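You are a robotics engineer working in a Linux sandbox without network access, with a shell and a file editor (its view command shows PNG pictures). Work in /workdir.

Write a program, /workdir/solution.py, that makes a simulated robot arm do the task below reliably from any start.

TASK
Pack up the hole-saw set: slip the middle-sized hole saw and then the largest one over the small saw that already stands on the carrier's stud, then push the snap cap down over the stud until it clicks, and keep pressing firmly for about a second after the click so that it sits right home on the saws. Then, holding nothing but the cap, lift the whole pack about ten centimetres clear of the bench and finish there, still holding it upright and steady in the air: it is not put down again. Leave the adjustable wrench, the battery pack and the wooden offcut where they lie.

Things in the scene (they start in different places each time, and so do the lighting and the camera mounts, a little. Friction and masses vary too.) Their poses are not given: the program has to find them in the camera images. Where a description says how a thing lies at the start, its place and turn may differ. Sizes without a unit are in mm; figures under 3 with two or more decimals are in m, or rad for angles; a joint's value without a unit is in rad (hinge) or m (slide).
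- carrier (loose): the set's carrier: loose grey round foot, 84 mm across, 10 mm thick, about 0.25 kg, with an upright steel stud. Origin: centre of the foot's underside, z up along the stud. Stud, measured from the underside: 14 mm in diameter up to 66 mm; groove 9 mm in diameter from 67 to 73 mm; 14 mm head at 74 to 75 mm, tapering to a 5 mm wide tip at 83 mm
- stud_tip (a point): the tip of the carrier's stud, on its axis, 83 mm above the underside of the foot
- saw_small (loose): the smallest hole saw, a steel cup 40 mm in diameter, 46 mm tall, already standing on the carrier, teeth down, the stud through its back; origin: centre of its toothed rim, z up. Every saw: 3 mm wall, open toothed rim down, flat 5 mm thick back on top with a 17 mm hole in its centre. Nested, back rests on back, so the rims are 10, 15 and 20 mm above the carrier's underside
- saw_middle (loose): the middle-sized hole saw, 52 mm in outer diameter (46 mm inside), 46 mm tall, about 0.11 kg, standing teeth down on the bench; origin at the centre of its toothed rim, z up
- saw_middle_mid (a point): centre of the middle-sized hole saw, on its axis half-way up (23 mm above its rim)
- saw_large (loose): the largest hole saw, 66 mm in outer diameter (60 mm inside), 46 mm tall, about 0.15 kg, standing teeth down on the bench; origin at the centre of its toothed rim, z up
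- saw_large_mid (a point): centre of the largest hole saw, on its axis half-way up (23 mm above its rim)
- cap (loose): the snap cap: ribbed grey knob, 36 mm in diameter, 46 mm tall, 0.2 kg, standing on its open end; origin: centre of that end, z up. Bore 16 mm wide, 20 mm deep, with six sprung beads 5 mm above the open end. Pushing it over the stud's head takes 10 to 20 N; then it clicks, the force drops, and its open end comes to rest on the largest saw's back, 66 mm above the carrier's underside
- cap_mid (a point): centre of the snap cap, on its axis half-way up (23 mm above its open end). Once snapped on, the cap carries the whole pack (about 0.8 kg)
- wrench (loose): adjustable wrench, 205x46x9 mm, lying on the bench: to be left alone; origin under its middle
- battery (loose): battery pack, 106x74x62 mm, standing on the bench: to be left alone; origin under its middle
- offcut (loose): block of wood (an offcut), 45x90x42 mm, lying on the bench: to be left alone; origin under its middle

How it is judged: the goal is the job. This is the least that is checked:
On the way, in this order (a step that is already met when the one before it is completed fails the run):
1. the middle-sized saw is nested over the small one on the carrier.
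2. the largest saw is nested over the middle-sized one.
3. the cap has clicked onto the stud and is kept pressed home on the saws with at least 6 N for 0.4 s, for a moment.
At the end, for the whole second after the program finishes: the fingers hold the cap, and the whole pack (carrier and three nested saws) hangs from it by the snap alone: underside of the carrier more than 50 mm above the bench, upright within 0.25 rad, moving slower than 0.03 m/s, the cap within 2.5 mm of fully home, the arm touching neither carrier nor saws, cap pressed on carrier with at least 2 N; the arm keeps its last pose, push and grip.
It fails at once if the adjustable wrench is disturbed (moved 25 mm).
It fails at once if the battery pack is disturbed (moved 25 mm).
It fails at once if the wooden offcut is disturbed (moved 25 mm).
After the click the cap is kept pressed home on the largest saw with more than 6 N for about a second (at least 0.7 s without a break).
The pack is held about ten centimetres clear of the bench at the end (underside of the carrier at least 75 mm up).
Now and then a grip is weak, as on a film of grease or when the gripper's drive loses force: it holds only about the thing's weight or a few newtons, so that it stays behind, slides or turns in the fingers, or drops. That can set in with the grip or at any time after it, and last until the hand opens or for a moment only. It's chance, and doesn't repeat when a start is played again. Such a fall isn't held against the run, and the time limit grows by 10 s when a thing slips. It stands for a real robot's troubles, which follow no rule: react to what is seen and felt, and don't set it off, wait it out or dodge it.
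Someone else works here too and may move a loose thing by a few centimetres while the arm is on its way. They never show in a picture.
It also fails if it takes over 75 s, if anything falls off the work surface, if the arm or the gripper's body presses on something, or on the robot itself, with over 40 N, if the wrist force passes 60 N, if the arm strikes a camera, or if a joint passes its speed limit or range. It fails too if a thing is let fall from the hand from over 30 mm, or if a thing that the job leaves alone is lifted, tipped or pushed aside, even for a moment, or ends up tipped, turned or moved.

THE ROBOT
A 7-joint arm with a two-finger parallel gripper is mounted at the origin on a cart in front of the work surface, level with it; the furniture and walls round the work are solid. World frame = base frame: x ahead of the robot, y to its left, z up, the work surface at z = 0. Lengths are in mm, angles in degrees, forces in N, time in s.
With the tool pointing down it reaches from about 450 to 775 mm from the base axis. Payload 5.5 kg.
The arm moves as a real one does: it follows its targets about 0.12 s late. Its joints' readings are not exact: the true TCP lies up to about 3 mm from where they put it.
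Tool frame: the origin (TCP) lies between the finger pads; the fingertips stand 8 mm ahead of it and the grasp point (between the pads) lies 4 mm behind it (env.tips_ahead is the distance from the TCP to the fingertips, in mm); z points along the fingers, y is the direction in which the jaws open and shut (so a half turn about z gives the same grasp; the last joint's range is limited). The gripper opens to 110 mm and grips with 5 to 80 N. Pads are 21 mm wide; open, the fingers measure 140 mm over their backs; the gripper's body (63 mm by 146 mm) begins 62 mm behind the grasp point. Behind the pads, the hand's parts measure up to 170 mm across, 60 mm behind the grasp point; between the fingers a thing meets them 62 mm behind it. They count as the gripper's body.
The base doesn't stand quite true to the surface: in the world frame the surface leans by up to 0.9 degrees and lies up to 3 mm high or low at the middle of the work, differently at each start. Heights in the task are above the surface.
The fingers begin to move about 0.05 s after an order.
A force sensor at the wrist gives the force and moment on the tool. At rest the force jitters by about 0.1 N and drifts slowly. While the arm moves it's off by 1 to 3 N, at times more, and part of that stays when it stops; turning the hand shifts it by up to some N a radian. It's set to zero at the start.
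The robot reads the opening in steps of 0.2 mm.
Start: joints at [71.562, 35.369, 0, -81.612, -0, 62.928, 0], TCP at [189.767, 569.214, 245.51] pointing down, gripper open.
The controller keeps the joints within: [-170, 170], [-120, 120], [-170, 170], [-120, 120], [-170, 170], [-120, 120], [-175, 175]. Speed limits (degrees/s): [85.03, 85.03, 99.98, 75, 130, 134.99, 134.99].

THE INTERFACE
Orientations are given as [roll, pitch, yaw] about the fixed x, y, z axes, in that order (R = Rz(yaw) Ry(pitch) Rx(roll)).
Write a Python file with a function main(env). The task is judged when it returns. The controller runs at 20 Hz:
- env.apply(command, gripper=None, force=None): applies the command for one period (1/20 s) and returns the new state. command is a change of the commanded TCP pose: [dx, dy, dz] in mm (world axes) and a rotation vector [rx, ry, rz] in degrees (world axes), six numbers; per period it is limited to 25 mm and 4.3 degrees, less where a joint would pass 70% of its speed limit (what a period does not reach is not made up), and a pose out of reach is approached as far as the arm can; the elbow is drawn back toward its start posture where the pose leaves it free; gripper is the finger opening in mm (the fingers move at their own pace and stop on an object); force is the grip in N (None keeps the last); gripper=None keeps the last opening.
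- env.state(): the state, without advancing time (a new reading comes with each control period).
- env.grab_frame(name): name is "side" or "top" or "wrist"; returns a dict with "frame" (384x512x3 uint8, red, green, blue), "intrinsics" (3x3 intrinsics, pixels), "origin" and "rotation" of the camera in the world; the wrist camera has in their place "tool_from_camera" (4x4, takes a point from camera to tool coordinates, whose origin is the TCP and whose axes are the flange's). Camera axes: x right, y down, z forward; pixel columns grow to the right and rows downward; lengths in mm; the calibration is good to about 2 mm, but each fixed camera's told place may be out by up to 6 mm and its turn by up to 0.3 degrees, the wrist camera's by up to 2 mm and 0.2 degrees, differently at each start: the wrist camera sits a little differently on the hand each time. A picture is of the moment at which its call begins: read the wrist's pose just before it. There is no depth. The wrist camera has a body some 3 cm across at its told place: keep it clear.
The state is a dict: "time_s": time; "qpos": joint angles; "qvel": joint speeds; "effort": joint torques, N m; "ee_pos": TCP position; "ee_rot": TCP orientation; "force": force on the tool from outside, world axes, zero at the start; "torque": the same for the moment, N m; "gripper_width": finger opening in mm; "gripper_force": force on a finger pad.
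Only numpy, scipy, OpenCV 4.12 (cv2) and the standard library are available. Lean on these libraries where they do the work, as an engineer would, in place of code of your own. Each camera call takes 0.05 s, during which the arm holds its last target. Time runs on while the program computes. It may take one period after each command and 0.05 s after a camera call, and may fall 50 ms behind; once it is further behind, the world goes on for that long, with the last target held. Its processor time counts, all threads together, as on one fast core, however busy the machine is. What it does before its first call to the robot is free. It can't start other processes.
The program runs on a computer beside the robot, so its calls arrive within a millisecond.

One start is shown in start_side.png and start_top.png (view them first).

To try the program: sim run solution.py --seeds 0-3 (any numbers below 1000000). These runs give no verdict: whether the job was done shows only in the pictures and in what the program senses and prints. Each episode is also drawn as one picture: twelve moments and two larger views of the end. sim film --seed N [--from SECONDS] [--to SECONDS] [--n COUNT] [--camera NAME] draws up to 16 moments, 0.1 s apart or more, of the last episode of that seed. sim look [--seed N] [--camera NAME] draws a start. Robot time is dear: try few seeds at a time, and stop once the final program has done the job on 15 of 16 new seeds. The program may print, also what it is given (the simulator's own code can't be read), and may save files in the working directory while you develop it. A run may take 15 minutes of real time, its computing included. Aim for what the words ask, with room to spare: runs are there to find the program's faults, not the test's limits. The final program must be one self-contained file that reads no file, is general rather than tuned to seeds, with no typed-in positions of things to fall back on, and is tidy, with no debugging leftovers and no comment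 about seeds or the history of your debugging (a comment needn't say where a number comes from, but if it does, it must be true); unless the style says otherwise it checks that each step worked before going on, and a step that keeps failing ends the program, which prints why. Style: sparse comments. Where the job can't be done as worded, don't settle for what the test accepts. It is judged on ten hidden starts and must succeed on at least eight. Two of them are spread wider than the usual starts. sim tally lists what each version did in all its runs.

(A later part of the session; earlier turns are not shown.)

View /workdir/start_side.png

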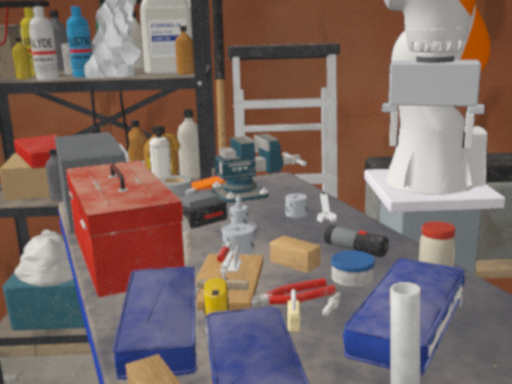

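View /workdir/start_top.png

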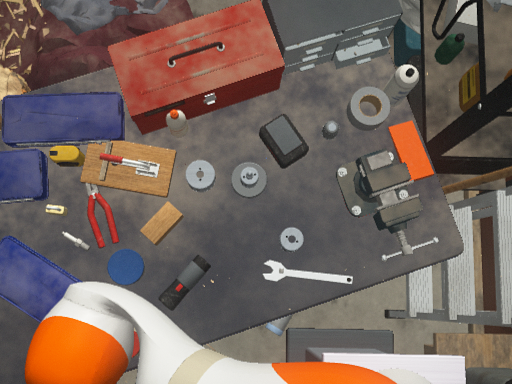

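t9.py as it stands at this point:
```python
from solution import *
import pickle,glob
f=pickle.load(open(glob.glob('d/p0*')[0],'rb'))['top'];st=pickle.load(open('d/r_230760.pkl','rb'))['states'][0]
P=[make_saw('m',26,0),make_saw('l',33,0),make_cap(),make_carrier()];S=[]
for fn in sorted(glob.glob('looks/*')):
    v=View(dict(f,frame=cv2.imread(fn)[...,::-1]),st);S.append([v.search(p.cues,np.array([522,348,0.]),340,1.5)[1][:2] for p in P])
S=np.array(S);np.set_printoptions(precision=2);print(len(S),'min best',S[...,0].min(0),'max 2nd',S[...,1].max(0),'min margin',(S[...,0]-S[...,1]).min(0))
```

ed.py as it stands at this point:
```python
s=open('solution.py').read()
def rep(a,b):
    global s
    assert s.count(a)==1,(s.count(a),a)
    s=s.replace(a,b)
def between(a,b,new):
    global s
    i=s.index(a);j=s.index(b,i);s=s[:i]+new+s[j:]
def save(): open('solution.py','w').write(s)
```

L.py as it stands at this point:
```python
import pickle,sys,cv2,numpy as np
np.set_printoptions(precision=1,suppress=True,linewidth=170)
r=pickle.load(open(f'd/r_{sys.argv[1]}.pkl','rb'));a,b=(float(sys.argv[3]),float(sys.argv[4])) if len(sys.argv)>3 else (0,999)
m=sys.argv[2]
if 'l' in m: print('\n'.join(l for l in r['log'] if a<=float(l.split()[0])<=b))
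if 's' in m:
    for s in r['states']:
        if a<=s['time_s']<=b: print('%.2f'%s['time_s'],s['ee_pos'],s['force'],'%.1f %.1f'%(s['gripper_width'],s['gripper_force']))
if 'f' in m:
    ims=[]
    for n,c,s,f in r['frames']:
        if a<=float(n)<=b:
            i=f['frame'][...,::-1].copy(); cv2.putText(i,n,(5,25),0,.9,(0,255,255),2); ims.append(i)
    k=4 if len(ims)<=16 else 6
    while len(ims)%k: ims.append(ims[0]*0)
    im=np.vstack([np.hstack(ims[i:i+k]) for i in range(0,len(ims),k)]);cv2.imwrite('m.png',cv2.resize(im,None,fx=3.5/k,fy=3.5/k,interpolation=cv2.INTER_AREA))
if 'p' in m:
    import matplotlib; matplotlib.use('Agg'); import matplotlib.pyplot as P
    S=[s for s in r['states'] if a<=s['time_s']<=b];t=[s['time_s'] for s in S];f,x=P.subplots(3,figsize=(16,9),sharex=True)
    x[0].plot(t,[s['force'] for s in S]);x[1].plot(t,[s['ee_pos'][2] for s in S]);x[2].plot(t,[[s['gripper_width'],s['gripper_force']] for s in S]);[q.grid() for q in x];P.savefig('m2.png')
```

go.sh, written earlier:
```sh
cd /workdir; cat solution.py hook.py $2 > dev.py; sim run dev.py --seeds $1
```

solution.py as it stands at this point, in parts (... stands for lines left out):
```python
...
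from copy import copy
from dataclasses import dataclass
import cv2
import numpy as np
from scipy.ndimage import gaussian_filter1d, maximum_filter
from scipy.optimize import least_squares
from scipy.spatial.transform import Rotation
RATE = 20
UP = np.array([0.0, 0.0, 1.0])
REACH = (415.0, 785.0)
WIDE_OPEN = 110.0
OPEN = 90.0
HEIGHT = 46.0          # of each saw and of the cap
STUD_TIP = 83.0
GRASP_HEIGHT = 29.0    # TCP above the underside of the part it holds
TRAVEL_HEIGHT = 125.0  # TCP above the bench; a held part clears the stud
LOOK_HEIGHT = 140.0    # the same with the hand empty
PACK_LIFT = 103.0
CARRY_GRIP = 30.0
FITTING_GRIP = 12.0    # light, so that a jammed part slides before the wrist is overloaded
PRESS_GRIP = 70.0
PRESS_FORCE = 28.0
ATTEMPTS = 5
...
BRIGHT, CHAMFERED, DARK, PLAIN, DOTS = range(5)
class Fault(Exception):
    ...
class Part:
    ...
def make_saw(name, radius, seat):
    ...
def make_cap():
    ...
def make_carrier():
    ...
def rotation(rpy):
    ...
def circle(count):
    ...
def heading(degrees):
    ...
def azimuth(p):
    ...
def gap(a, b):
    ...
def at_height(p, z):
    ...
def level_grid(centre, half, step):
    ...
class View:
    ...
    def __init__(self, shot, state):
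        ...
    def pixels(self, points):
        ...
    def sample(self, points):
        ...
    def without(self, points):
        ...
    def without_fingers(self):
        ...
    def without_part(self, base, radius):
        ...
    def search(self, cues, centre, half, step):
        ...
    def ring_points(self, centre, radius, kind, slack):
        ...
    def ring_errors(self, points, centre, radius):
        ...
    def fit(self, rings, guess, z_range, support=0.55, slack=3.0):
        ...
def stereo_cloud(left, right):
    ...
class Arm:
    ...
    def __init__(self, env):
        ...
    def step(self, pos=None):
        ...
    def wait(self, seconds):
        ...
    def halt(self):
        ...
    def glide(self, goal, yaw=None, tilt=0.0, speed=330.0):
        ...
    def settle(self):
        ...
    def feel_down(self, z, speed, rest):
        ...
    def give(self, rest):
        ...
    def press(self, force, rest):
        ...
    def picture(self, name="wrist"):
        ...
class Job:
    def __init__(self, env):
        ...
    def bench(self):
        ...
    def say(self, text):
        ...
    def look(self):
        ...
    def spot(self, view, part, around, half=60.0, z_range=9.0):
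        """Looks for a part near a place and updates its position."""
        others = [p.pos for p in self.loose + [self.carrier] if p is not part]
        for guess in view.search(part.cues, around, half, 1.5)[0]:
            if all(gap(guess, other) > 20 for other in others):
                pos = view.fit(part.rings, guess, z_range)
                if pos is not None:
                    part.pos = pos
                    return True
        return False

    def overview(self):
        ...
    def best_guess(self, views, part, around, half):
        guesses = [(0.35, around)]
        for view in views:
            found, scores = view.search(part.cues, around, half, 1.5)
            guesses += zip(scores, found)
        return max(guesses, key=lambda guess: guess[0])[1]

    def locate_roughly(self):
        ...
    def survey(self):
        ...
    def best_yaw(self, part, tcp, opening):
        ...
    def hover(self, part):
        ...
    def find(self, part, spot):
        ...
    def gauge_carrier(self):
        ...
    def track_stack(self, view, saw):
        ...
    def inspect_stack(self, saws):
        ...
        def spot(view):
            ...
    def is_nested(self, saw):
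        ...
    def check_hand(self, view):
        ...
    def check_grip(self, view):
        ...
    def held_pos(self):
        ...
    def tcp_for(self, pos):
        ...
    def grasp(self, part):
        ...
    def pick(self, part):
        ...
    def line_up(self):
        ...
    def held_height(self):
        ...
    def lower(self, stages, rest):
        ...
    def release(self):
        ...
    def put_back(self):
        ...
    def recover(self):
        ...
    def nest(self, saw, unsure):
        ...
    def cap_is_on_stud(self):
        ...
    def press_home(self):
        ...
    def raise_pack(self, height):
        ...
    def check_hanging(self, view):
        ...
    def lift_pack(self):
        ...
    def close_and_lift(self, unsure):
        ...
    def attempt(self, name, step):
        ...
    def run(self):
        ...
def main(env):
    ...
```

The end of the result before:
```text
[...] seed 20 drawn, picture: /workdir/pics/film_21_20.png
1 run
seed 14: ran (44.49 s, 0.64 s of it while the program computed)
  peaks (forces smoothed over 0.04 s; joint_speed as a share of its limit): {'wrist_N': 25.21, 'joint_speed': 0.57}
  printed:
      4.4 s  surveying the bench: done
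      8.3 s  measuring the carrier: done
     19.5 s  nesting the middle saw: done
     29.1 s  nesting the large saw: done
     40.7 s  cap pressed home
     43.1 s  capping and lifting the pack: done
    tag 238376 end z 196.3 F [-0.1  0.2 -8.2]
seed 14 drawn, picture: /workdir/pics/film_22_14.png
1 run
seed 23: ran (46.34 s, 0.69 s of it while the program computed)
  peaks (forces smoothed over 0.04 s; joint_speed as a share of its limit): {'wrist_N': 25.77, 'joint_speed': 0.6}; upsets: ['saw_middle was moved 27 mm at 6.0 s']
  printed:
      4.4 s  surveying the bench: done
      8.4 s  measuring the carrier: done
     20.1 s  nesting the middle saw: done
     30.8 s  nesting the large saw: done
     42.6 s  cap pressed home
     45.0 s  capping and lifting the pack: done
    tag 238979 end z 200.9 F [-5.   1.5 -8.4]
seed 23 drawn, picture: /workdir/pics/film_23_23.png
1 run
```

```bash
cd /workdir; for s in $(seq 48 147); do p=$(sim look --seed $s --camera top | awk '{print $2}'); mv $p looks/$s.png; done; cat >> t9.py <<'E'
fs=sorted(glob.glob('looks/*'));ims=[]
for k in range(4):
    for i in np.argsort(S[:,k,0]-S[:,k,1])[:4]:
        im=cv2.imread(fs[i]);v=View(dict(f,frame=im[...,::-1].copy()),st)
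        for p,c in zip(P,[(0,255,0),(0,0,255),(0,255,255),(255,0,0)]):
            g=v.search(p.cues,np.array([522,348,0.]),340,1.5)[0][0];cv2.circle(im,tuple(v.pixels(g+40*UP).astype(int).tolist()),22,c,1)
        cv2.putText(im,fs[i][6:-4]+' %.2f %.2f'%tuple(S[i,k]),(130,70),0,.6,(255,255,255),2);ims.append(cv2.resize(im[50:330,120:420],None,fx=1.4,fy=1.4))
cv2.imwrite('m.png',np.vstack([np.hstack(ims[i:i+4]) for i in range(0,16,4)]))
E
python3 t9.py
cat > t10.py <<'E'
from solution import *
import pickle,glob,collections
rng=np.random.default_rng(0);cap=make_cap();res=collections.defaultdict(list)
for fn in sorted(glob.glob('d/r_*')):
    r=pickle.load(open(fn,'rb'))
    for n,c,s,f in r['frames']:
        if c!='wrist' or s['gripper_force']<25 or not 110<s['ee_pos'][2]<130: continue
        w=s['gripper_width'];part=cap if w<40 else make_saw('m',26,15) if w<58 else make_saw('l',33,20)
        v=View(f,s);g=s['ee_pos']-29*UP;p=v.fit(part.rings,g,8,.6,3.5)
        if p is None: res[part.name,'none'].append(1);continue
        rr,h,k=part.rings[0];pts,n=v.ring_points(p+h*UP,rr,k,1.6);m=np.sum(abs(v.ring_errors(pts,p+h*UP,rr))<.6)
        res[part.name,'support'].append(m/n);res[part.name,'count'].append(m)
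        for name,fun in dict(dark=lambda x:x*.5,bright=lambda x:x*1.45,blur=lambda x:cv2.GaussianBlur(x,(0,0),1.)).items():
            im=np.clip(fun(f['frame'].astype('f4'))+rng.normal(0,3,(384,512,3)),0,255).astype('u1')
            q=View(dict(f,frame=im),s).fit(part.rings,p,5,.6,3.5);res[part.name,name].append(9 if q is None else np.linalg.norm(q-p))
for k,v in sorted(res.items()): print(k,len(v),np.round(np.percentile(v,[0,10,50,90,100]),2))
E
python3 t10.py
```

View /workdir/m.png

```text
148 min best [0.83 0.83 0.54 0.51] max 2nd [0.71 0.43 0.47 0.38] min margin [0.17 0.45 0.1  0.21]
('cap', 'blur') 17 [0.05 0.16 0.34 0.52 0.77]
('cap', 'bright') 17 [0.02 0.04 0.12 0.3  0.34]
('cap', 'count') 17 [17.  17.6 20.  23.  24. ]
('cap', 'dark') 17 [0.04 0.16 0.25 0.53 0.71]
('cap', 'support') 17 [1. 1. 1. 1. 1.]
('l', 'blur') 16 [0.03 0.04 0.12 0.19 0.2 ]
('l', 'bright') 16 [0.01 0.01 0.04 0.09 0.38]
('l', 'count') 16 [46. 47. 57. 58. 58.]
('l', 'dark') 16 [0.   0.02 0.04 0.08 0.1 ]
('l', 'support') 16 [0.79 0.82 0.98 1.   1.  ]
('m', 'blur') 17 [0.03 0.04 0.12 0.19 0.25]
('m', 'bright') 17 [0.01 0.02 0.06 0.28 0.4 ]
('m', 'count') 17 [46.  48.8 60.  61.  62. ]
('m', 'dark') 17 [0.02 0.02 0.04 0.1  0.17]
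('m', 'support') 17 [0.74 0.8  0.97 1.   1.  ]
```

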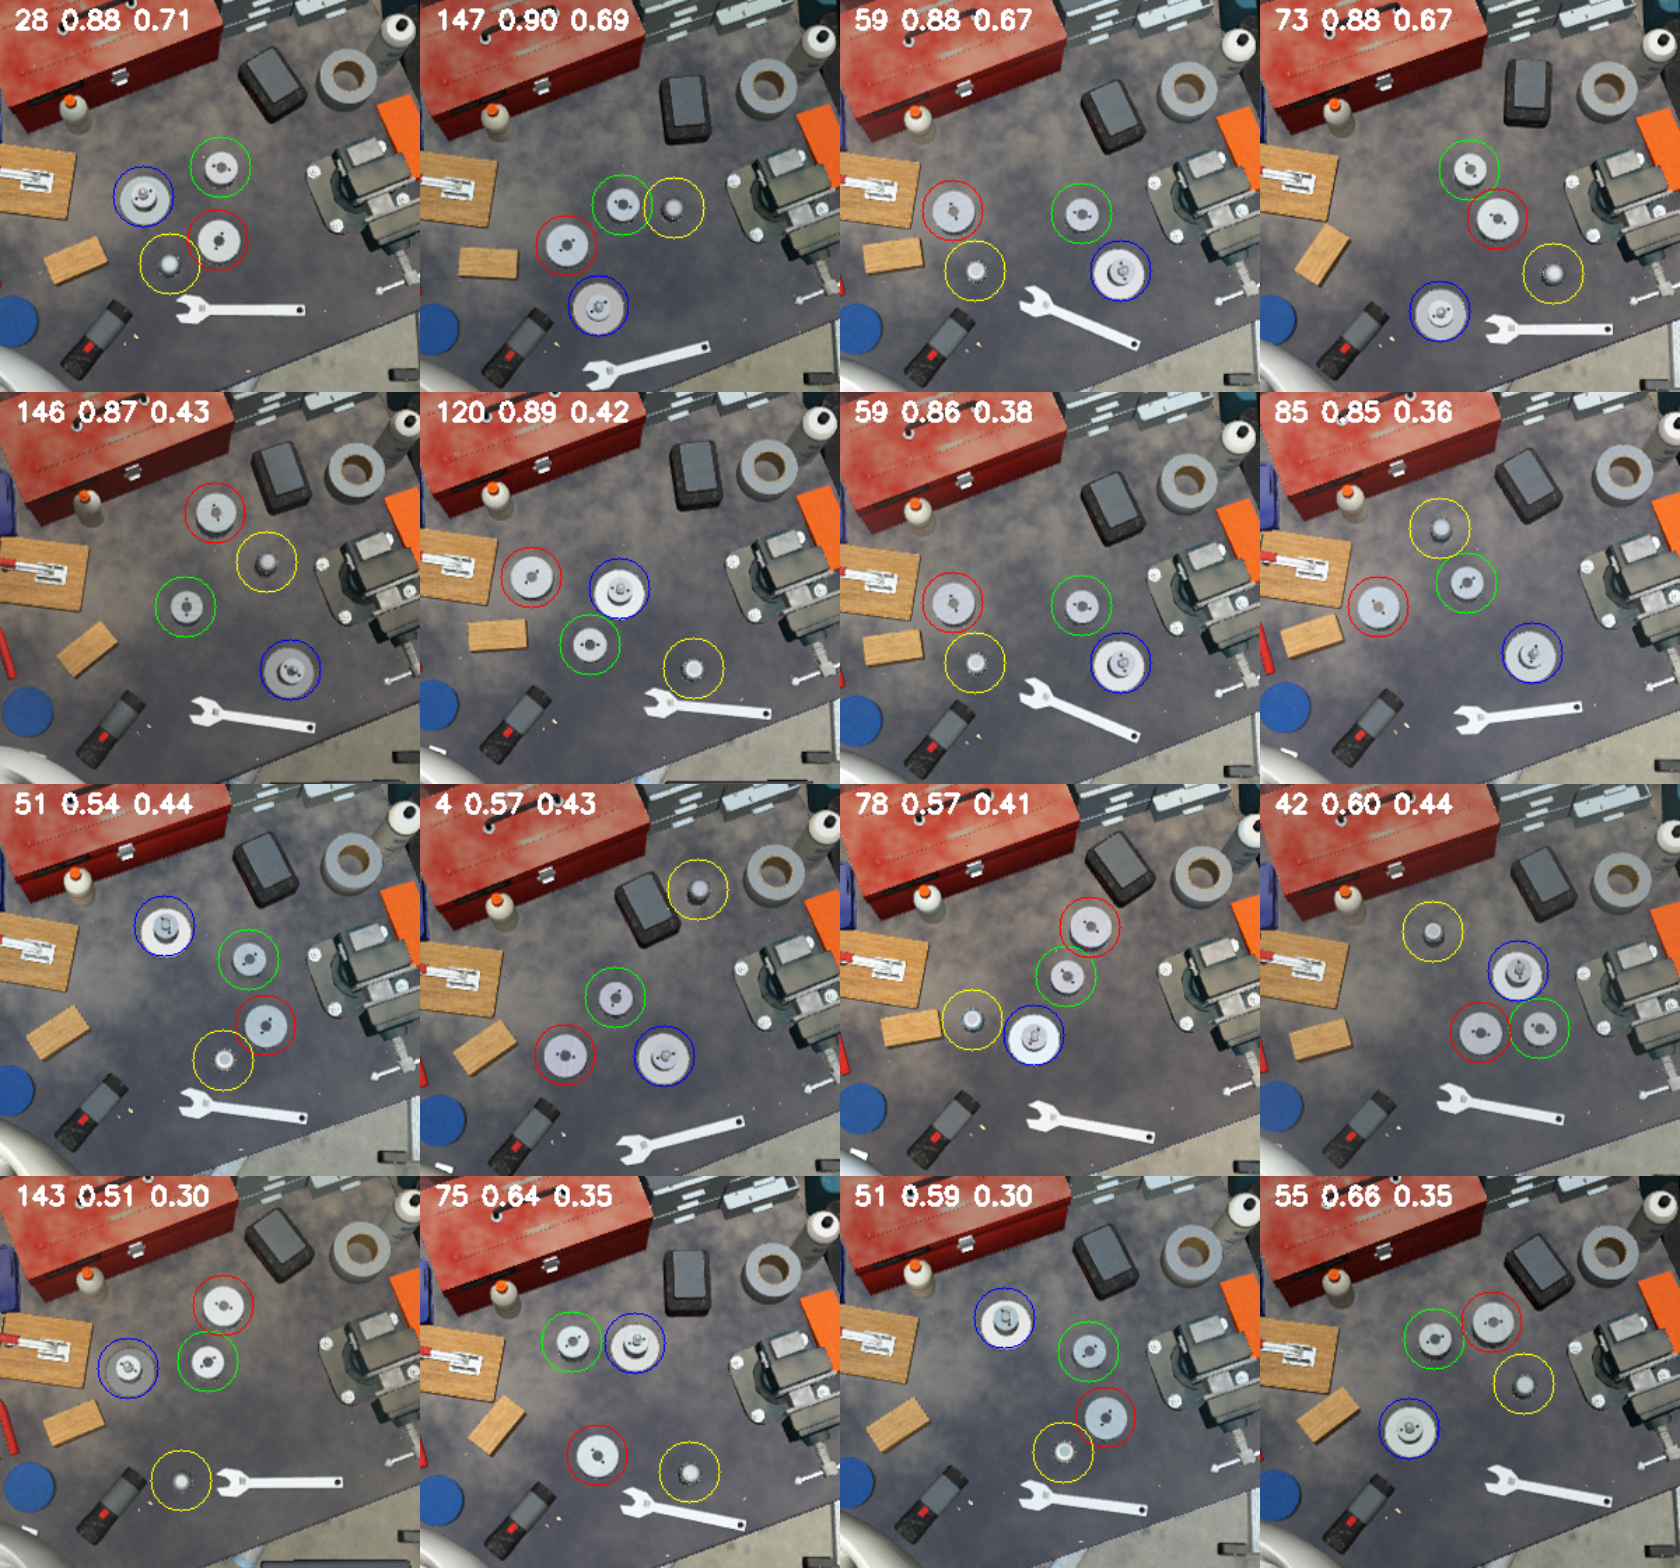

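```bash
cd /workdir; bash go.sh 143; cat solution.py
```

```text
seed 143: ran (43.98 s, 0.72 s of it while the program computed)
  peaks (forces smoothed over 0.04 s; joint_speed as a share of its limit): {'wrist_N': 25.56, 'joint_speed': 0.57}
  printed:
      4.4 s  surveying the bench: done
      8.4 s  measuring the carrier: done
     18.0 s  nesting the middle saw: done
     27.8 s  nesting the large saw: done
     40.2 s  cap pressed home
     42.6 s  capping and lifting the pack: done
    tag 242568 end z 196.7 F [-0.2 -0.6 -8. ]
seed 143 drawn, picture: /workdir/pics/film_24_143.png
1 run
"""Nest two hole saws on their carrier, snap the cap on and lift the pack by the cap.

Units: mm, degrees, N. A part's position is the centre of its underside.
"""
from copy import copy
from dataclasses import dataclass

import cv2
import numpy as np
from scipy.ndimage import gaussian_filter1d, maximum_filter
from scipy.optimize import least_squares
from scipy.spatial.transform import Rotation

RATE = 20
UP = np.array([0.0, 0.0, 1.0])
REACH = (415.0, 785.0)
WIDE_OPEN = 110.0
OPEN = 90.0
HEIGHT = 46.0          # of each saw and of the cap
STUD_TIP = 83.0
GRASP_HEIGHT = 29.0    # TCP above the underside of the part it holds
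TRAVEL_HEIGHT = 125.0  # TCP above the bench; a held part clears the stud
LOOK_HEIGHT = 140.0    # the same with the hand empty
PACK_LIFT = 103.0
CARRY_GRIP = 30.0
FITTING_GRIP = 12.0    # light, so that a jammed part slides before the wrist is overloaded
PRESS_GRIP = 70.0
PRESS_FORCE = 28.0
ATTEMPTS = 5

# Ring kinds: brighter inside, the same with a chamfer, darker inside, no edge, a circle of bright dots.
BRIGHT, CHAMFERED, DARK, PLAIN, DOTS = range(5)


class Fault(Exception):
    """A step did not work."""


@dataclass(eq=False)
class Part:
    name: str
    radius: float
    cues: list               # (radius, height, kind, weight), for the coarse search
    rings: list              # (radius, height, kind): the first is fitted, the others confirm it
    seat: float = 0.0        # height of its underside in the finished pack
    pos: np.ndarray = None


def make_saw(name, radius, seat):
    cues = [(radius, HEIGHT, BRIGHT, 0.65), (8.5, HEIGHT, DARK, 0.35), (0.7 * radius, HEIGHT, PLAIN, 0.3)]
    return Part(name, radius, cues, [(radius - 0.15, HEIGHT, BRIGHT), (8.3, HEIGHT, DARK)], seat)


def make_cap():
    cues = [(10, HEIGHT, BRIGHT, 0.3), (14, 43, BRIGHT, 0.6), (31, 43, PLAIN, 0.4), (38, 43, PLAIN, 0.4)]
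    return Part("cap", 18.0, cues, [(17.2, 41.5, DOTS)], 66.0)


def make_carrier():
    cues = [(41, 10, BRIGHT, 0.7), (20, 56, BRIGHT, 0.3), (52, 0, PLAIN, 0.2)]
    return Part("carrier", 42.0, cues, [(40.2, 9.0, CHAMFERED)])


def rotation(rpy):
    return Rotation.from_euler("xyz", rpy, degrees=True)


def circle(count):
    a = np.linspace(0, 2 * np.pi, count, endpoint=False)
    return np.c_[np.cos(a), np.sin(a), np.zeros(count)]


def heading(degrees):
    return np.array([np.cos(np.radians(degrees)), np.sin(np.radians(degrees)), 0.0])


def azimuth(p):
    return np.degrees(np.arctan2(p[1], p[0]))


def gap(a, b):
    return np.hypot(a[0] - b[0], a[1] - b[1])


def at_height(p, z):
    return np.array([p[0], p[1], z])


def level_grid(centre, half, step):
    t = np.arange(-half, half + step / 2, step)
    x, y = np.meshgrid(t, t)
    return centre + np.dstack([x, y, np.zeros_like(x)])


class View:
    """One calibrated picture."""

    def __init__(self, shot, state):
        self.frame, self.K = shot["frame"], shot["intrinsics"]
        self.grey = cv2.GaussianBlur(self.frame.mean(2, dtype=np.float32) + 10, (0, 0), 0.7)
        self.clear = np.ones(self.grey.shape, np.uint8)
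        self.tcp, self.tool = state["ee_pos"], rotation(state["ee_rot"]).as_matrix()
        self.opening = state["gripper_width"]
        if "tool_from_camera" in shot:
            mount = shot["tool_from_camera"]
            self.R, self.origin = self.tool @ mount[:3, :3], self.tcp + self.tool @ mount[:3, 3]
            self.clear[int(self.K[1, 2] + 0.4 * self.K[1, 1]):] = 0  # the gripper's body
        else:
            self.R, self.origin = rotation(shot["rotation"]).as_matrix(), shot["origin"]

    def pixels(self, points):
        q = (points - self.origin) @ (self.R @ self.K.T)
        return (q[..., :2] / q[..., 2:]).astype(np.float32)

    def sample(self, points):
        px = self.pixels(points)
        return (cv2.remap(self.grey, px, None, cv2.INTER_LINEAR, borderMode=cv2.BORDER_REPLICATE),
                cv2.remap(self.clear, px, None, cv2.INTER_NEAREST) > 0)

    def without(self, points):
        """The same picture with the outline of some world points masked out."""
        view = copy(self)
        outline = cv2.convexHull(self.pixels(points).astype(np.int32))
        view.clear = cv2.fillConvexPoly(self.clear.copy(), outline, 0)
        return view

    def without_fingers(self):
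        inner = self.opening / 2 - 2
        box = np.array([(x, y, z) for x in (-14, 14) for y in (inner, inner + 24) for z in (-60, 10)])
        return self.without(self.tcp + box @ self.tool.T).without(self.tcp + box * [1, -1, 1] @ self.tool.T)

    def without_part(self, base, radius):
        rim = base + (radius + 1.5) * circle(24)
        return self.without(np.vstack([rim, rim + HEIGHT * UP]))

    def search(self, cues, centre, half, step):
        """Likely positions at the height of `centre`, best first, and their scores."""
        grid, score = level_grid(centre, half + 45, step), 0
        slopes = {}
        for radius, height, kind, weight in cues:
            if height not in slopes:
                grey, clear = self.sample(grid + height * UP)
                gx, gy = (cv2.Sobel(np.log(grey), -1, *d, scale=1 / (8 * step)) for d in ((1, 0), (0, 1)))
                scale = clear / np.sqrt(gx ** 2 + gy ** 2 + 0.03 ** 2)
                slopes[height] = gx * scale, gy * scale
            gx, gy = slopes[height]
            kx, ky, _ = level_grid(0, (radius // step + 3) * step, step).transpose(2, 0, 1)
            distance = np.hypot(kx, ky) + 1e-9
            band = np.exp(-0.5 * ((distance - radius) / (0.6 * step)) ** 2)
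            band *= weight / band.sum()
            if kind == PLAIN:
                score -= cv2.filter2D(np.hypot(gx, gy), -1, band)
            else:
                band *= (-1 if kind == DARK else 1) / distance
                score -= cv2.filter2D(gx, -1, band * kx) + cv2.filter2D(gy, -1, band * ky)
        peak = (score == maximum_filter(score, int(16 / step))) & (score > 0.1)
        peak &= np.abs(grid - centre).max(2) <= half
        peak &= np.abs(np.hypot(grid[..., 0], grid[..., 1]) - np.mean(REACH)) < np.ptp(REACH) / 2 + 30
        best = np.argsort(-score[peak])[:3]
        return grid[peak][best], score[peak][best]

    def ring_points(self, centre, radius, kind, slack):
        """Image evidence of a level ring, as points on its plane, and how many could have been seen."""
        if kind == DOTS:
            grid = level_grid(centre, radius + 5, 0.25)
            grey, clear = self.sample(grid)
            grey = cv2.GaussianBlur(np.log(grey), (0, 0), 2)
            xx, yy, xy = (cv2.Sobel(grey, -1, *d) for d in ((2, 0), (0, 2), (1, 1)))
            blob = -(xx + yy) / 2 - np.hypot((xx - yy) / 2, xy)
            blob *= clear & (np.abs(np.linalg.norm(grid - centre, axis=2) - radius) < slack)
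            found = (blob == maximum_filter(blob, 11)) & (blob > max(0.2 * blob.max(), 0.01))
            return grid[found], max(14, found.sum())
        blur = 1.0 if kind == CHAMFERED else 0.2
        offsets = np.arange(-slack - 2 * blur, slack + 2 * blur + 0.05, 0.1)
        points = centre + circle(90)[:, None] * (radius + offsets)[:, None]
        grey, clear = self.sample(points)
        slope = gaussian_filter1d(grey, blur / 0.1, axis=1, order=1, mode="nearest") / (0.1 * grey.mean())
        slope *= 1 if kind == DARK else -1
        best, seen = slope.argmax(1), clear[:, np.abs(offsets) <= slack].all(1)
        found = seen & (np.abs(offsets[best]) < slack) & (slope.max(1) > 0.02)
        return points[np.arange(len(best)), best][found], max(30, seen.sum())

    def ring_errors(self, points, centre, radius):
        rays = points - self.origin
        hits = self.origin + rays * ((centre[2] - self.origin[2]) / rays[:, 2:])
        return np.linalg.norm(hits - centre, axis=1) - radius

    def fit(self, rings, guess, z_range, support=0.55, slack=3.0):
        """Position of an upright part within z_range of the guess's height, or None if it is not there."""
        pos, (radius, height, kind) = np.array(guess, float), rings[0]
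        stiffness = 0.03 if z_range else 100.0
        for width in (slack, 2.0, 1.4):
            points, _ = self.ring_points(pos + height * UP, radius, kind, width)
            if len(points) < 6:
                return None
            pos = least_squares(
                lambda p: np.r_[self.ring_errors(points, p + height * UP, radius), stiffness * (p[2] - guess[2])],
                pos, loss="soft_l1", f_scale=0.2, max_nfev=20, xtol=1e-6).x
        for radius, height, kind in rings:
            points, possible = self.ring_points(pos + height * UP, radius, kind, 1.6)
            errors = np.abs(self.ring_errors(points, pos + height * UP, radius))
            if np.sum(errors < (0.6 if kind in (BRIGHT, DOTS) else 1.0)) < support * possible:
                return None
        return pos if abs(pos[2] - guess[2]) <= z_range + 0.5 else None


def stereo_cloud(left, right):
    """World points from two wrist pictures taken a pure sideways step apart."""
    baseline = np.linalg.norm(right.origin - left.origin)
    least = int(left.K[0, 0] * baseline / (1.25 * left.origin[2]))
    pad = least + 32
    matcher = cv2.StereoSGBM_create(least, 32, 7, P1=300, P2=2400, disp12MaxDiff=1, uniquenessRatio=10,
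                                    speckleWindowSize=100, speckleRange=1, mode=cv2.STEREO_SGBM_MODE_HH4)
    pair = [cv2.copyMakeBorder(cv2.GaussianBlur(v.frame, (0, 0), 0.8), 0, 0, pad, 0, cv2.BORDER_REPLICATE)
            for v in (left, right)]
    disparity = matcher.compute(*pair)[:, pad:] / 16
    v, u = np.nonzero((disparity > least) & (left.clear > 0))
    d = disparity[v, u]
    seen = (u > pad) & (right.clear[v, (u - d).astype(int)] > 0)
    rays = np.c_[u, v, np.ones_like(u)][seen] @ np.linalg.inv(left.K).T
    return left.origin + (rays * (left.K[0, 0] * baseline / d[seen, None])) @ left.R.T


class Arm:
    """Keeps track of the commanded pose and moves it smoothly."""

    def __init__(self, env):
        self.env, self.state = env, env.state()
        self.pos, self.rot = self.state["ee_pos"].copy(), rotation(self.state["ee_rot"])
        self.yaw, self.tilt = self.state["ee_rot"][2], 0.0
        self.opening, self.grip = OPEN, CARRY_GRIP
        self.held_width = None

    def step(self, pos=None):
        pos, rot = self.pos if pos is None else pos, rotation([180, self.tilt, self.yaw])
        command = np.r_[pos - self.pos, (rot * self.rot.inv()).as_rotvec(degrees=True)]
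        self.state = self.env.apply(command, gripper=self.opening, force=self.grip)
        self.pos, self.rot = pos, rot
        if self.held_width and self.state["gripper_width"] < self.held_width - 4:
            self.held_width = None
            raise Fault("the part slipped out of the fingers")

    def wait(self, seconds):
        for _ in range(round(seconds * RATE)):
            self.step()

    def halt(self):
        self.step(self.state["ee_pos"].copy())

    def glide(self, goal, yaw=None, tilt=0.0, speed=330.0):
        """Interpolates round the base, which keeps the path within reach."""
        start = np.array([np.hypot(*self.pos[:2]), azimuth(self.pos), self.pos[2], self.yaw, self.tilt])
        end = np.array([np.clip(np.hypot(*goal[:2]), *REACH), azimuth(goal), goal[2],
                        self.yaw if yaw is None else yaw, tilt])
        change, far = end - start, max(start[0], end[0])
        length = np.linalg.norm([change[0], np.radians(change[1]) * far, change[2]])
        radial_speed = np.interp(far, [550, 780], [250, 160])
        cruise = max(length / speed, abs(change[0]) / radial_speed, np.hypot(*change[3:]) / 78)
        ramp = np.hanning(int(np.clip(1.2 * np.sqrt(length), 2, 8)) + 2)[1:-1]
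        profile = np.convolve(np.ones(max(1, int(np.ceil(cruise * RATE)))), ramp).cumsum()
        rest, limit = self.state["force"], 32 if change[2] > 0.9 * length else 18
        for share in profile / profile[-1]:
            reach, angle, z, self.yaw, self.tilt = start + share * change
            self.step(reach * heading(angle) + z * UP)
            push = self.state["force"] - rest
            if np.linalg.norm(push) > limit and push @ (goal - self.state["ee_pos"]) < 0:
                self.halt()
                raise Fault("the hand ran into something")

    def settle(self):
        """Waits for the arm to stop, and makes up what the controller's speed limit cut off."""
        for _ in range(10):
            self.step()
            turn = (rotation(self.state["ee_rot"]) * self.rot.inv()).magnitude()
            if np.linalg.norm(self.state["ee_pos"] - self.pos) < 0.6 and turn < 0.003:
                return
        goal, self.pos, self.rot = self.pos, self.state["ee_pos"].copy(), rotation(self.state["ee_rot"])
        self.glide(goal, tilt=self.tilt)
        self.wait(0.25)

    def feel_down(self, z, speed, rest):
        """Descends to z, yielding sideways; stops and returns True on meeting something."""
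        while self.pos[2] > z + 1e-6:
            self.step(self.pos + self.give(rest) - min(speed / RATE, self.pos[2] - z) * UP)
            if self.state["force"][2] - rest[2] > 6:
                self.halt()
                return True
        return False

    def give(self, rest):
        side = at_height(self.state["force"] - rest, 0)
        size = np.linalg.norm(side)
        return side / size * min(0.012 * (size - 3), 0.25) if size > 3 else np.zeros(3)

    def press(self, force, rest):
        """One period of pressing downward; returns the force felt."""
        error = force - (self.state["force"][2] - rest[2])
        self.step(self.pos + self.give(rest) - np.clip(0.007 * error, -0.3, 0.2) * UP)
        return self.state["force"][2] - rest[2]

    def picture(self, name="wrist"):
        self.step()
        return View(self.env.grab_frame(name), self.state)


class Job:
    def __init__(self, env):
        self.arm = Arm(env)
        self.carrier, self.cap = make_carrier(), make_cap()
        self.middle, self.large = make_saw("middle saw", 26.0, 15.0), make_saw("large saw", 33.0, 20.0)
        self.top_saw = make_saw("small saw", 20.0, 10.0)
        self.top_offset = np.zeros(3)  # of the uppermost saw from the centre of the foot
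        self.loose = [self.middle, self.large, self.cap]
        self.clutter = np.empty((0, 3))
        self.held = None
        self.in_hand = None            # where the camera sees the held part, in tool coordinates

    @property
    def bench(self):
< truncated lines 332-407 >
...ral + np.arange(-160, 161, 5.0)
        if abs(self.arm.yaw - neutral) < 160:
            yaws = np.r_[yaws, self.arm.yaw]
        cos, sin = np.cos(np.radians(yaws))[:, None], np.sin(np.radians(yaws))[:, None]
        x, y = points[:, 0] * cos + points[:, 1] * sin, points[:, 0] * sin - points[:, 1] * cos
        cost = 0.004 * np.abs(yaws - self.arm.yaw) + 0.002 * np.abs(yaws - neutral)
        # Centre x, half length, half width and underside of the fingers, the body and the camera.
        for centre, half_x, half_y, under in ((0, 12, opening / 2 + 15, -8), (0, 32, 85, 60), (-55, 37, 24, 110)):
            outside = [np.abs(x - centre) - half_x, np.abs(y) - half_y, np.broadcast_to(under - points[:, 2], x.shape)]
            cost += np.exp(-np.linalg.norm(np.maximum(outside, 0), axis=0) / 3).sum(1)
        return yaws[cost.argmin()]

    def hover(self, part):
        tcp = part.pos + GRASP_HEIGHT * UP
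        self.arm.glide(at_height(tcp, self.bench + LOOK_HEIGHT), self.best_yaw(part, tcp, 2 * part.radius + 18))

    def find(self, part, spot):
        """Brings the empty hand over a part until spot(view) sees it, searching the bench if need be."""
        self.hover(part)
        view = self.look()
        if spot(view):
            return view
        self.say(f"searching for the {part.name}")
        self.arm.glide(at_height(self.arm.pos, 220))
        part.pos = self.best_guess(self.overview(), part, at_height(part.pos, self.bench), 240)
        self.hover(part)
        view = self.look()
        if spot(view):
            return view
        raise Fault(f"the {part.name} is not to be seen standing upright")

    def gauge_carrier(self):
        """Triangulates the foot's height from two pictures; its apparent size depends on the light."""
        carrier, arm = self.carrier, self.arm
        views = [self.find(carrier, lambda view: self.spot(view, carrier, carrier.pos, 75, 14))]
        first = carrier.pos
        for shift in (35 * heading(arm.yaw) + 40 * heading(azimuth(first) + 90), 0):
            arm.glide(at_height(carrier.pos + shift, LOOK_HEIGHT))
            views.append(self.look())
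            if not self.spot(views[-1], carrier, carrier.pos, 60, 10):
                raise Fault("lost sight of the carrier")
        if gap(first, carrier.pos) > 4:
            raise Fault("the carrier moved")
        radius, height, kind = carrier.rings[0]
        edges = [view.ring_points(carrier.pos + height * UP, radius, kind, 2.0)[0] for view in views]
        fit = least_squares(
            lambda p: np.concatenate([v.ring_errors(e, p[:3] + height * UP, p[3]) for v, e in zip(views, edges)]),
            np.r_[carrier.pos, radius], loss="soft_l1", f_scale=0.2).x
        carrier.pos, carrier.rings = fit[:3], [(fit[3], height, kind)]
        self.track_stack(views[-1], self.top_saw)

    def track_stack(self, view, saw):
        """Updates the carrier's position if the picture shows it with this saw uppermost."""
        carrier = self.carrier
        foot_ring, back_ring = carrier.rings[0], (saw.rings[0][0], saw.seat + HEIGHT, BRIGHT)
        back_shows = saw.seat > 10 and self.held in (None, self.cap)
        for guess in view.search([(*foot_ring, 0.6), (*back_ring, 0.4)], carrier.pos, 65, 1.5)[0]:
            foot = view.without_part(guess + saw.seat * UP, saw.radius).fit([foot_ring], guess, 0, 0.65)
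            if foot is None or any(gap(foot, part.pos) < 20 for part in self.loose if part.pos[2] < self.bench + 9):
                continue
            back = view.fit([back_ring], foot, 0, 0.55 if back_shows else 0.3)
            if back is not None and gap(back, foot) < 3.5:
                if back_shows or not self.held:
                    self.top_offset = at_height(back - foot, 0)
            elif back_shows:
                continue
            elif gap(foot, carrier.pos) > 8:
                self.top_offset = np.zeros(3)
            carrier.pos = at_height(foot, self.bench)
            return True
        return False

    def inspect_stack(self, saws):
        """Looks at the carrier with the hand empty and notes which of these saws is uppermost."""
        def spot(view):
            for saw in saws:
                if self.track_stack(view, saw):
                    self.top_saw = saw
                    return True
            return False

        return self.find(self.carrier, spot)

    def is_nested(self, saw):
        self.inspect_stack([saw, self.top_saw])
        if self.top_saw is saw:
            self.loose.remove(saw)
        return self.top_saw is saw

    def check_hand(self, view):
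        """Measures the held part afresh; returns how far it has moved in the fingers."""
        expected = view.tcp + view.tool @ self.in_hand
        for slid in (0, 4, 8, 12, 16):
            pos = view.fit(self.held.rings, expected - slid * UP, 5.0, 0.6, 3.5)
            if pos is not None:
                self.in_hand = (pos - view.tcp) @ view.tool
                return np.linalg.norm(pos - expected)
        raise Fault(f"the {self.held.name} is not upright in the fingers")

    def check_grip(self, view):
        if self.check_hand(view) > 1.5:
            raise Fault(f"the {self.held.name} slides in the fingers")
        if self.arm.state["gripper_force"] < 0.7 * self.arm.grip:
            raise Fault(f"the grip on the {self.held.name} is weak")

    # Handling

    def held_pos(self):
        return self.arm.state["ee_pos"] + self.arm.rot.apply(self.in_hand)

    def tcp_for(self, pos):
        return pos - self.arm.rot.apply(self.in_hand)

    def grasp(self, part):
        arm = self.arm
        opening = 2 * part.radius + 18
        for _ in range(4):
            aim = part.pos
            yaw = self.best_yaw(part, aim + GRASP_HEIGHT * UP, opening)
            if gap(aim, arm.pos) > 8 or abs(yaw - arm.yaw) > 8:
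                arm.glide(at_height(aim, max(arm.pos[2], self.bench + 105)))
                arm.glide(at_height(aim, arm.pos[2]), yaw)
            arm.opening = opening
            arm.glide(aim + (HEIGHT + 24) * UP, speed=200)
            view = self.look()
            pos = view.fit(part.rings, aim, 5.0)
            if pos is not None:
                part.pos = pos
                if gap(pos, arm.pos) < 3:
                    break
            elif not self.spot(view, part, aim):
                raise Fault(f"lost sight of the {part.name}")
        else:
            raise Fault(f"cannot line up with the {part.name}")
        arm.glide(part.pos + GRASP_HEIGHT * UP, speed=100)
        arm.wait(0.15)
        arm.opening, arm.grip = 0.0, CARRY_GRIP
        arm.wait(0.3)
        width = arm.state["gripper_width"]
        if abs(width - 2 * part.radius) > 4:
            raise Fault(f"the fingers closed to {width:.0f} mm on the {part.name}")
        self.held, arm.held_width = part, width
        self.in_hand = arm.rot.inv().apply(part.pos - arm.state["ee_pos"])
        self.check_hand(arm.picture())

    def pick(self, part):
        view = self.find(part, lambda view: self.spot(view, part, at_height(part.pos, self.bench), 75))
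        for other in self.loose:
            if other is not part and gap(other.pos, part.pos) < 140:
                self.spot(view, other, other.pos)
        if gap(self.carrier.pos, part.pos) < 140:
            self.track_stack(view, self.top_saw)
        self.grasp(part)
        for z, speed in ((self.arm.pos[2] + 15, 100), (self.bench + TRAVEL_HEIGHT, 250)):
            self.arm.glide(at_height(self.arm.pos, z), speed=speed)
            self.arm.wait(0.05)
            self.check_grip(self.arm.picture())

    def line_up(self):
        """Brings the held part over the stud, by where one picture shows both of them."""
        arm, part = self.arm, self.held
        for _ in range(4):
            yaw = self.best_yaw(self.carrier, self.carrier.pos + (part.seat + GRASP_HEIGHT) * UP, 2 * part.radius + 14)
            aim = self.carrier.pos + 0.6 * self.top_offset + (TRAVEL_HEIGHT - GRASP_HEIGHT) * UP
            arm.glide(aim - rotation([180, 0, yaw]).apply(self.in_hand), yaw)
            arm.settle()
            view = arm.picture()
            self.check_hand(view)
            if not self.track_stack(view.without_fingers().without_part(self.held_pos(), part.radius), self.top_saw):
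                arm.glide(arm.pos + 50 * heading(arm.yaw) + 50 * UP)
                if not self.track_stack(self.look().without_part(self.held_pos(), part.radius), self.top_saw):
                    break
                continue
            aim = self.carrier.pos + 0.6 * self.top_offset
            if gap(aim, self.held_pos()) < 4:
                arm.glide(self.tcp_for(aim + (STUD_TIP + 6) * UP))
                return
        raise Fault("cannot line up with the carrier")

    def held_height(self):
        return self.held_pos()[2] - self.bench

    def lower(self, stages, rest):
        """Lowers the held part through (height over the bench, speed) stages, or until it is stopped."""
        for height, speed in stages:
            while self.arm.feel_down(self.tcp_for((self.bench + height) * UP)[2], speed, rest):
                touched = self.held_height()
                for _ in range(5):
                    self.arm.press(13, rest)
                if touched - self.held_height() < 0.3:
                    return

    def release(self):
        arm = self.arm
        if self.held:
            arm.opening = 2 * self.held.radius + 14
        elif arm.opening == 0:
            arm.opening = min(OPEN, arm.state["gripper_width"] + 14)
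        arm.held_width, self.held = None, None
        arm.wait(0.25)
        arm.glide(at_height(arm.pos, max(arm.pos[2], self.bench + LOOK_HEIGHT)), speed=250)
        arm.opening = OPEN

    def put_back(self):
        arm, part = self.arm, self.held
        if gap(arm.pos, part.pos) > 8:
            arm.glide(at_height(arm.pos, self.bench + LOOK_HEIGHT), speed=150)
            yaw = self.best_yaw(part, part.pos + GRASP_HEIGHT * UP, 2 * part.radius + 18)
            arm.glide(at_height(part.pos, arm.pos[2]), yaw, speed=200)
        z = part.pos[2] + GRASP_HEIGHT
        if arm.pos[2] > z + 28:
            arm.glide(at_height(arm.pos, z + 28), speed=150)
        arm.grip = FITTING_GRIP
        arm.feel_down(z, 30, arm.state["force"])

    def recover(self):
        """Empties and clears the hand; returns whether the carrier needs a fresh look."""
        arm, part = self.arm, self.held
        unsure = part is None or gap(arm.pos, self.carrier.pos) < 70
        if arm.held_width:
            try:
                self.put_back()
            except Fault as fault:
                self.say(fault)
                unsure = True
        if part and not arm.held_width:
            part.pos = at_height(arm.state["ee_pos"], self.bench + STUD_TIP)
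            unsure = gap(part.pos, self.carrier.pos) < 120
        self.release()
        return unsure

    # Steps

    def nest(self, saw, unsure):
        if unsure and self.is_nested(saw):
            return
        self.pick(saw)
        rim = self.top_saw.seat + HEIGHT
        self.line_up()
        self.arm.grip = FITTING_GRIP
        self.lower([(rim + 6, 100), (rim - 2, 20), (saw.seat + 6, 45), (saw.seat - 6, 10)], self.arm.state["force"])
        above = self.held_height() - saw.seat
        if above > 4.5:
            raise Fault(f"the {saw.name} caught {above:.0f} mm above its seat")
        if above > -4.5:
            self.carrier.pos = self.carrier.pos + above * UP
        self.release()
        if not self.is_nested(saw):
            raise Fault(f"the {saw.name} is not on its seat")

    def cap_is_on_stud(self):
        view = self.inspect_stack([self.large])
        for height in (0, 6):
            pos = view.fit(self.cap.rings, self.carrier.pos + (self.cap.seat + height) * UP, 6.0)
            if pos is not None:
                self.cap.pos = pos
                return True
        return False

    def press_home(self):
        arm = self.arm
        arm.grip = PRESS_GRIP
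        rest = arm.state["force"]
        self.lower([(STUD_TIP + 3, 30), (self.cap.seat + 10, 12)], rest)
        stopped_at, pressed = self.held_height(), 0
        for _ in range(8 * RATE):
            force = arm.press(PRESS_FORCE, rest)
            height = self.held_height()
            if height < self.cap.seat + 15:
                self.cap.pos = self.held_pos()
            if height < self.cap.seat - 5:
                raise Fault("the fingers slide down the cap")
            if force > 12 and stopped_at - height < 0.7:
                pressed += 1
            else:
                stopped_at, pressed = height, 0
            if pressed >= 1.2 * RATE:
                break
        for _ in range(RATE):
            if arm.press(0, rest) < 10:
                break
        if pressed < 1.2 * RATE or height > self.cap.seat + 4:
            raise Fault("the cap does not go home")

    def raise_pack(self, height):
        arm = self.arm
        arm.glide(at_height(arm.pos, self.tcp_for((self.bench + self.cap.seat + height) * UP)[2]), speed=110)
        arm.settle()
        return arm.picture()

    def check_hanging(self, view):
        if view.fit(self.large.rings[:1], self.held_pos() - HEIGHT * UP, 5.0, 0.4) is None:
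            raise Fault("the pack does not hang from the cap")

    def lift_pack(self):
        self.check_hand(self.arm.picture())
        view = self.raise_pack(12)
        self.check_grip(view)
        self.check_hanging(view)
        slid = self.check_hand(self.raise_pack(PACK_LIFT))
        self.arm.wait(0.2)
        view = self.arm.picture()
        if slid > 10 or self.check_hand(view) > 1.2:
            raise Fault("the cap slides in the fingers")
        self.check_hanging(view)

    def close_and_lift(self, unsure):
        if unsure and self.cap_is_on_stud():
            self.grasp(self.cap)
        else:
            self.pick(self.cap)
            self.line_up()
        self.press_home()
        self.say("cap pressed home")
        self.lift_pack()

    def attempt(self, name, step):
        unsure = False
        for _ in range(ATTEMPTS):
            try:
                step(unsure)
                self.say(f"{name}: done")
                return
            except Fault as fault:
                self.say(f"{name}: {fault}")
                unsure = self.recover()
        raise Fault(f"{name} failed {ATTEMPTS} times")

    def run(self):
        self.locate_roughly()
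        self.attempt("surveying the bench", lambda unsure: self.survey())
        self.attempt("measuring the carrier", lambda unsure: self.gauge_carrier())
        self.attempt("nesting the middle saw", lambda unsure: self.nest(self.middle, unsure))
        self.attempt("nesting the large saw", lambda unsure: self.nest(self.large, unsure))
        self.attempt("capping and lifting the pack", self.close_and_lift)


def main(env):
    try:
        Job(env).run()
    except Fault as fault:
        print(f"stopped: {fault}")
```

```bash
cd /workdir; python3 - <<'E'
from ed import *
import ed
rep("            self.held_width = None\n            raise","            self.held_width = None\n            self.halt()\n            raise")
rep("arm.opening, arm.grip = 0.0, CARRY_GRIP","arm.opening, arm.grip = 2 * part.radius - 14, CARRY_GRIP")
rep('''        elif arm.opening == 0:
            arm.opening = min(OPEN, arm.state["gripper_width"] + 14)
''','')
rep('''        if abs(width - 2 * part.radius) > 4:
''','''        if abs(width - 2 * part.radius) > 4:
            arm.opening = opening
''')
rep('''        for shift in (35 * heading(arm.yaw) + 40 * heading(azimuth(first) + 90), 0):''','''        inward = 90 if np.mean([azimuth(part.pos) for part in self.loose]) > azimuth(first) else -90
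        for shift in (50 * heading(azimuth(first) + inward), 0):''')
rep("Triangulates the foot's height from two pictures; its apparent size depends on the light.","Triangulates the foot's height, since its apparent size depends on the light.")
rep("def search(self, cues, centre, half, step):","def search(self, cues, centre, half, step=1.5):")
ed.s=ed.s.replace("half, 1.5)","half)").replace("340, 1.5)","340)").replace("65, 1.5)","65)")
rep("def close_and_lift","def cap_and_lift");rep("self.close_and_lift","self.cap_and_lift")
rep("    def give(self, rest):\n",'    def give(self, rest):\n        """A small sideways step along the side force."""\n')
save()
E
grep -n "1\.5)" solution.py; bash go.sh 147 | tee o.txt; t=$(grep -o 'tag [0-9]*' o.txt | cut -c5-); python3 L.py $t l | grep -E "lower|press_home|gauge" | cut -c1-170; python3 L.py $t s | awk '$NF>5{print $NF}' | uniq -c | awk '$1>3' 
```

```text
133:        rim = base + (radius + 1.5) * circle(24)
136:    def search(self, cues, centre, half, step=1.5):
seed 147: ran (44.88 s, 0.68 s of it while the program computed)
  peaks (forces smoothed over 0.04 s; joint_speed as a share of its limit): {'wrist_N': 26.57, 'joint_speed': 0.53}; upsets: ['saw_middle was moved 27 mm at 6.0 s']
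  printed:
      4.4 s  surveying the bench: done
      8.2 s  measuring the carrier: done
     18.8 s  nesting the middle saw: done
     28.3 s  nesting the large saw: done
     41.2 s  cap pressed home
     43.5 s  capping and lifting the pack: done
    tag 243611 end z 192.8 F [-0.2  0.4 -8.1]
seed 147 drawn, picture: /workdir/pics/film_25_147.png
1 run
8.22 gauge_carrier [] -> None | car [359.9 344.   -3.5] off [0.1 0.1 0. ] hand None h 0.0
17.52 lower [array([-0.1,  0.6, -1.1])] -> None | car [360.6 344.4  -3.5] off [0.1 0.1 0. ] hand [ 0.1 -1.6 29. ] h 15.7
27.07 lower [array([ 0.1,  0.4, -1.3])] -> None | car [360.6 344.4  -2.8] off [ 0.  -0.3  0. ] hand [-0.2 -1.5 28.5] h 20.3
35.48 lower [array([-0. , -0.3, -1.9])] -> None | car [360.6 344.4  -2.6] off [ 0.  -0.3  0. ] hand [ 0.2 -1.5 28.9] h 77.0
41.23 press_home [] -> None | car [360.6 344.4  -2.6] off [ 0.  -0.3  0. ] hand [ 0.2 -1.5 28.9] h 63.0
     53 30.0
     49 12.0
     53 30.0
     49 12.0
     56 30.0
     81 70.0
      9 69.9
      9 13.6
     75 70.0
```

```bash
cd /workdir; sim run solution.py --seeds 5000-5007 | grep -v -E "surveying the bench: done|carrier: done|printed:"
```

```text
seed 5000: ran (53.63 s, 0.72 s of it while the program computed)
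  peaks (forces smoothed over 0.04 s; joint_speed as a share of its limit): {'wrist_N': 27.82, 'joint_speed': 0.56}; upsets: ['saw_middle was moved 32 mm at 6.1 s']
     19.2 s  nesting the middle saw: done
     28.8 s  nesting the large saw: done
     40.8 s  cap pressed home
     43.2 s  capping and lifting the pack: the pack does not hang from the cap
     49.9 s  cap pressed home
     52.3 s  capping and lifting the pack: done
seed 5001: ran (48.78 s, 0.72 s of it while the program computed)
  peaks (forces smoothed over 0.04 s; joint_speed as a share of its limit): {'wrist_N': 26.52, 'joint_speed': 0.56}
     12.8 s  nesting the middle saw: the middle saw slides in the fingers
     23.4 s  nesting the middle saw: done
     33.4 s  nesting the large saw: done
     45.1 s  cap pressed home
     47.4 s  capping and lifting the pack: done
seed 5002: ran (45.57 s, 0.72 s of it while the program computed)
  peaks (forces smoothed over 0.04 s; joint_speed as a share of its limit): {'wrist_N': 26.4, 'joint_speed': 0.6}; upsets: ['saw_middle was moved 31 mm at 6.1 s']
     19.2 s  nesting the middle saw: done
     29.3 s  nesting the large saw: done
     41.9 s  cap pressed home
     44.2 s  capping and lifting the pack: done
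seed 5003: ran (43.53 s, 0.68 s of it while the program computed)
  peaks (forces smoothed over 0.04 s; joint_speed as a share of its limit): {'wrist_N': 26.29, 'joint_speed': 0.57}; upsets: ['saw_middle was moved 25 mm at 6.2 s']
     18.4 s  nesting the middle saw: done
     28.2 s  nesting the large saw: done
     39.8 s  cap pressed home
     42.2 s  capping and lifting the pack: done
seed 5004: ran (44.04 s, 0.69 s of it while the program computed)
  peaks (forces smoothed over 0.04 s; joint_speed as a share of its limit): {'wrist_N': 25.48, 'joint_speed': 0.56}
     18.4 s  nesting the middle saw: done
     27.9 s  nesting the large saw: done
     40.3 s  cap pressed home
     42.7 s  capping and lifting the pack: done
seed 5005: ran (45.59 s, 0.69 s of it while the program computed)
  peaks (forces smoothed over 0.04 s; joint_speed as a share of its limit): {'wrist_N': 28.04, 'joint_speed': 0.59}
     20.6 s  nesting the middle saw: done
     30.5 s  nesting the large saw: done
     41.9 s  cap pressed home
     44.2 s  capping and lifting the pack: done
seed 5006: ran (57.91 s, 0.71 s of it while the program computed)
  peaks (forces smoothed over 0.04 s; joint_speed as a share of its limit): {'wrist_N': 26.16, 'joint_speed': 0.59}
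     19.6 s  nesting the middle saw: done
     27.1 s  nesting the large saw: the large saw caught 12 mm above its seat
     42.8 s  nesting the large saw: done
     54.3 s  cap pressed home
     56.6 s  capping and lifting the pack: done
seed 5007: ran (42.28 s, 0.68 s of it while the program computed)
  peaks (forces smoothed over 0.04 s; joint_speed as a share of its limit): {'wrist_N': 25.94, 'joint_speed': 0.56}
     17.8 s  nesting the middle saw: done
     27.6 s  nesting the large saw: done
     38.6 s  cap pressed home
     40.9 s  capping and lifting the pack: done
seed 5000 drawn, picture: /workdir/pics/film_33_5000.png
seed 5001 drawn, picture: /workdir/pics/film_33_5001.png
seed 5002 drawn, picture: /workdir/pics/film_33_5002.png
seed 5003 drawn, picture: /workdir/pics/film_33_5003.png
seed 5004 drawn, picture: /workdir/pics/film_33_5004.png
seed 5005 drawn, picture: /workdir/pics/film_33_5005.png
seed 5006 drawn, picture: /workdir/pics/film_33_5006.png
seed 5007 drawn, picture: /workdir/pics/film_33_5007.png
8 run
```

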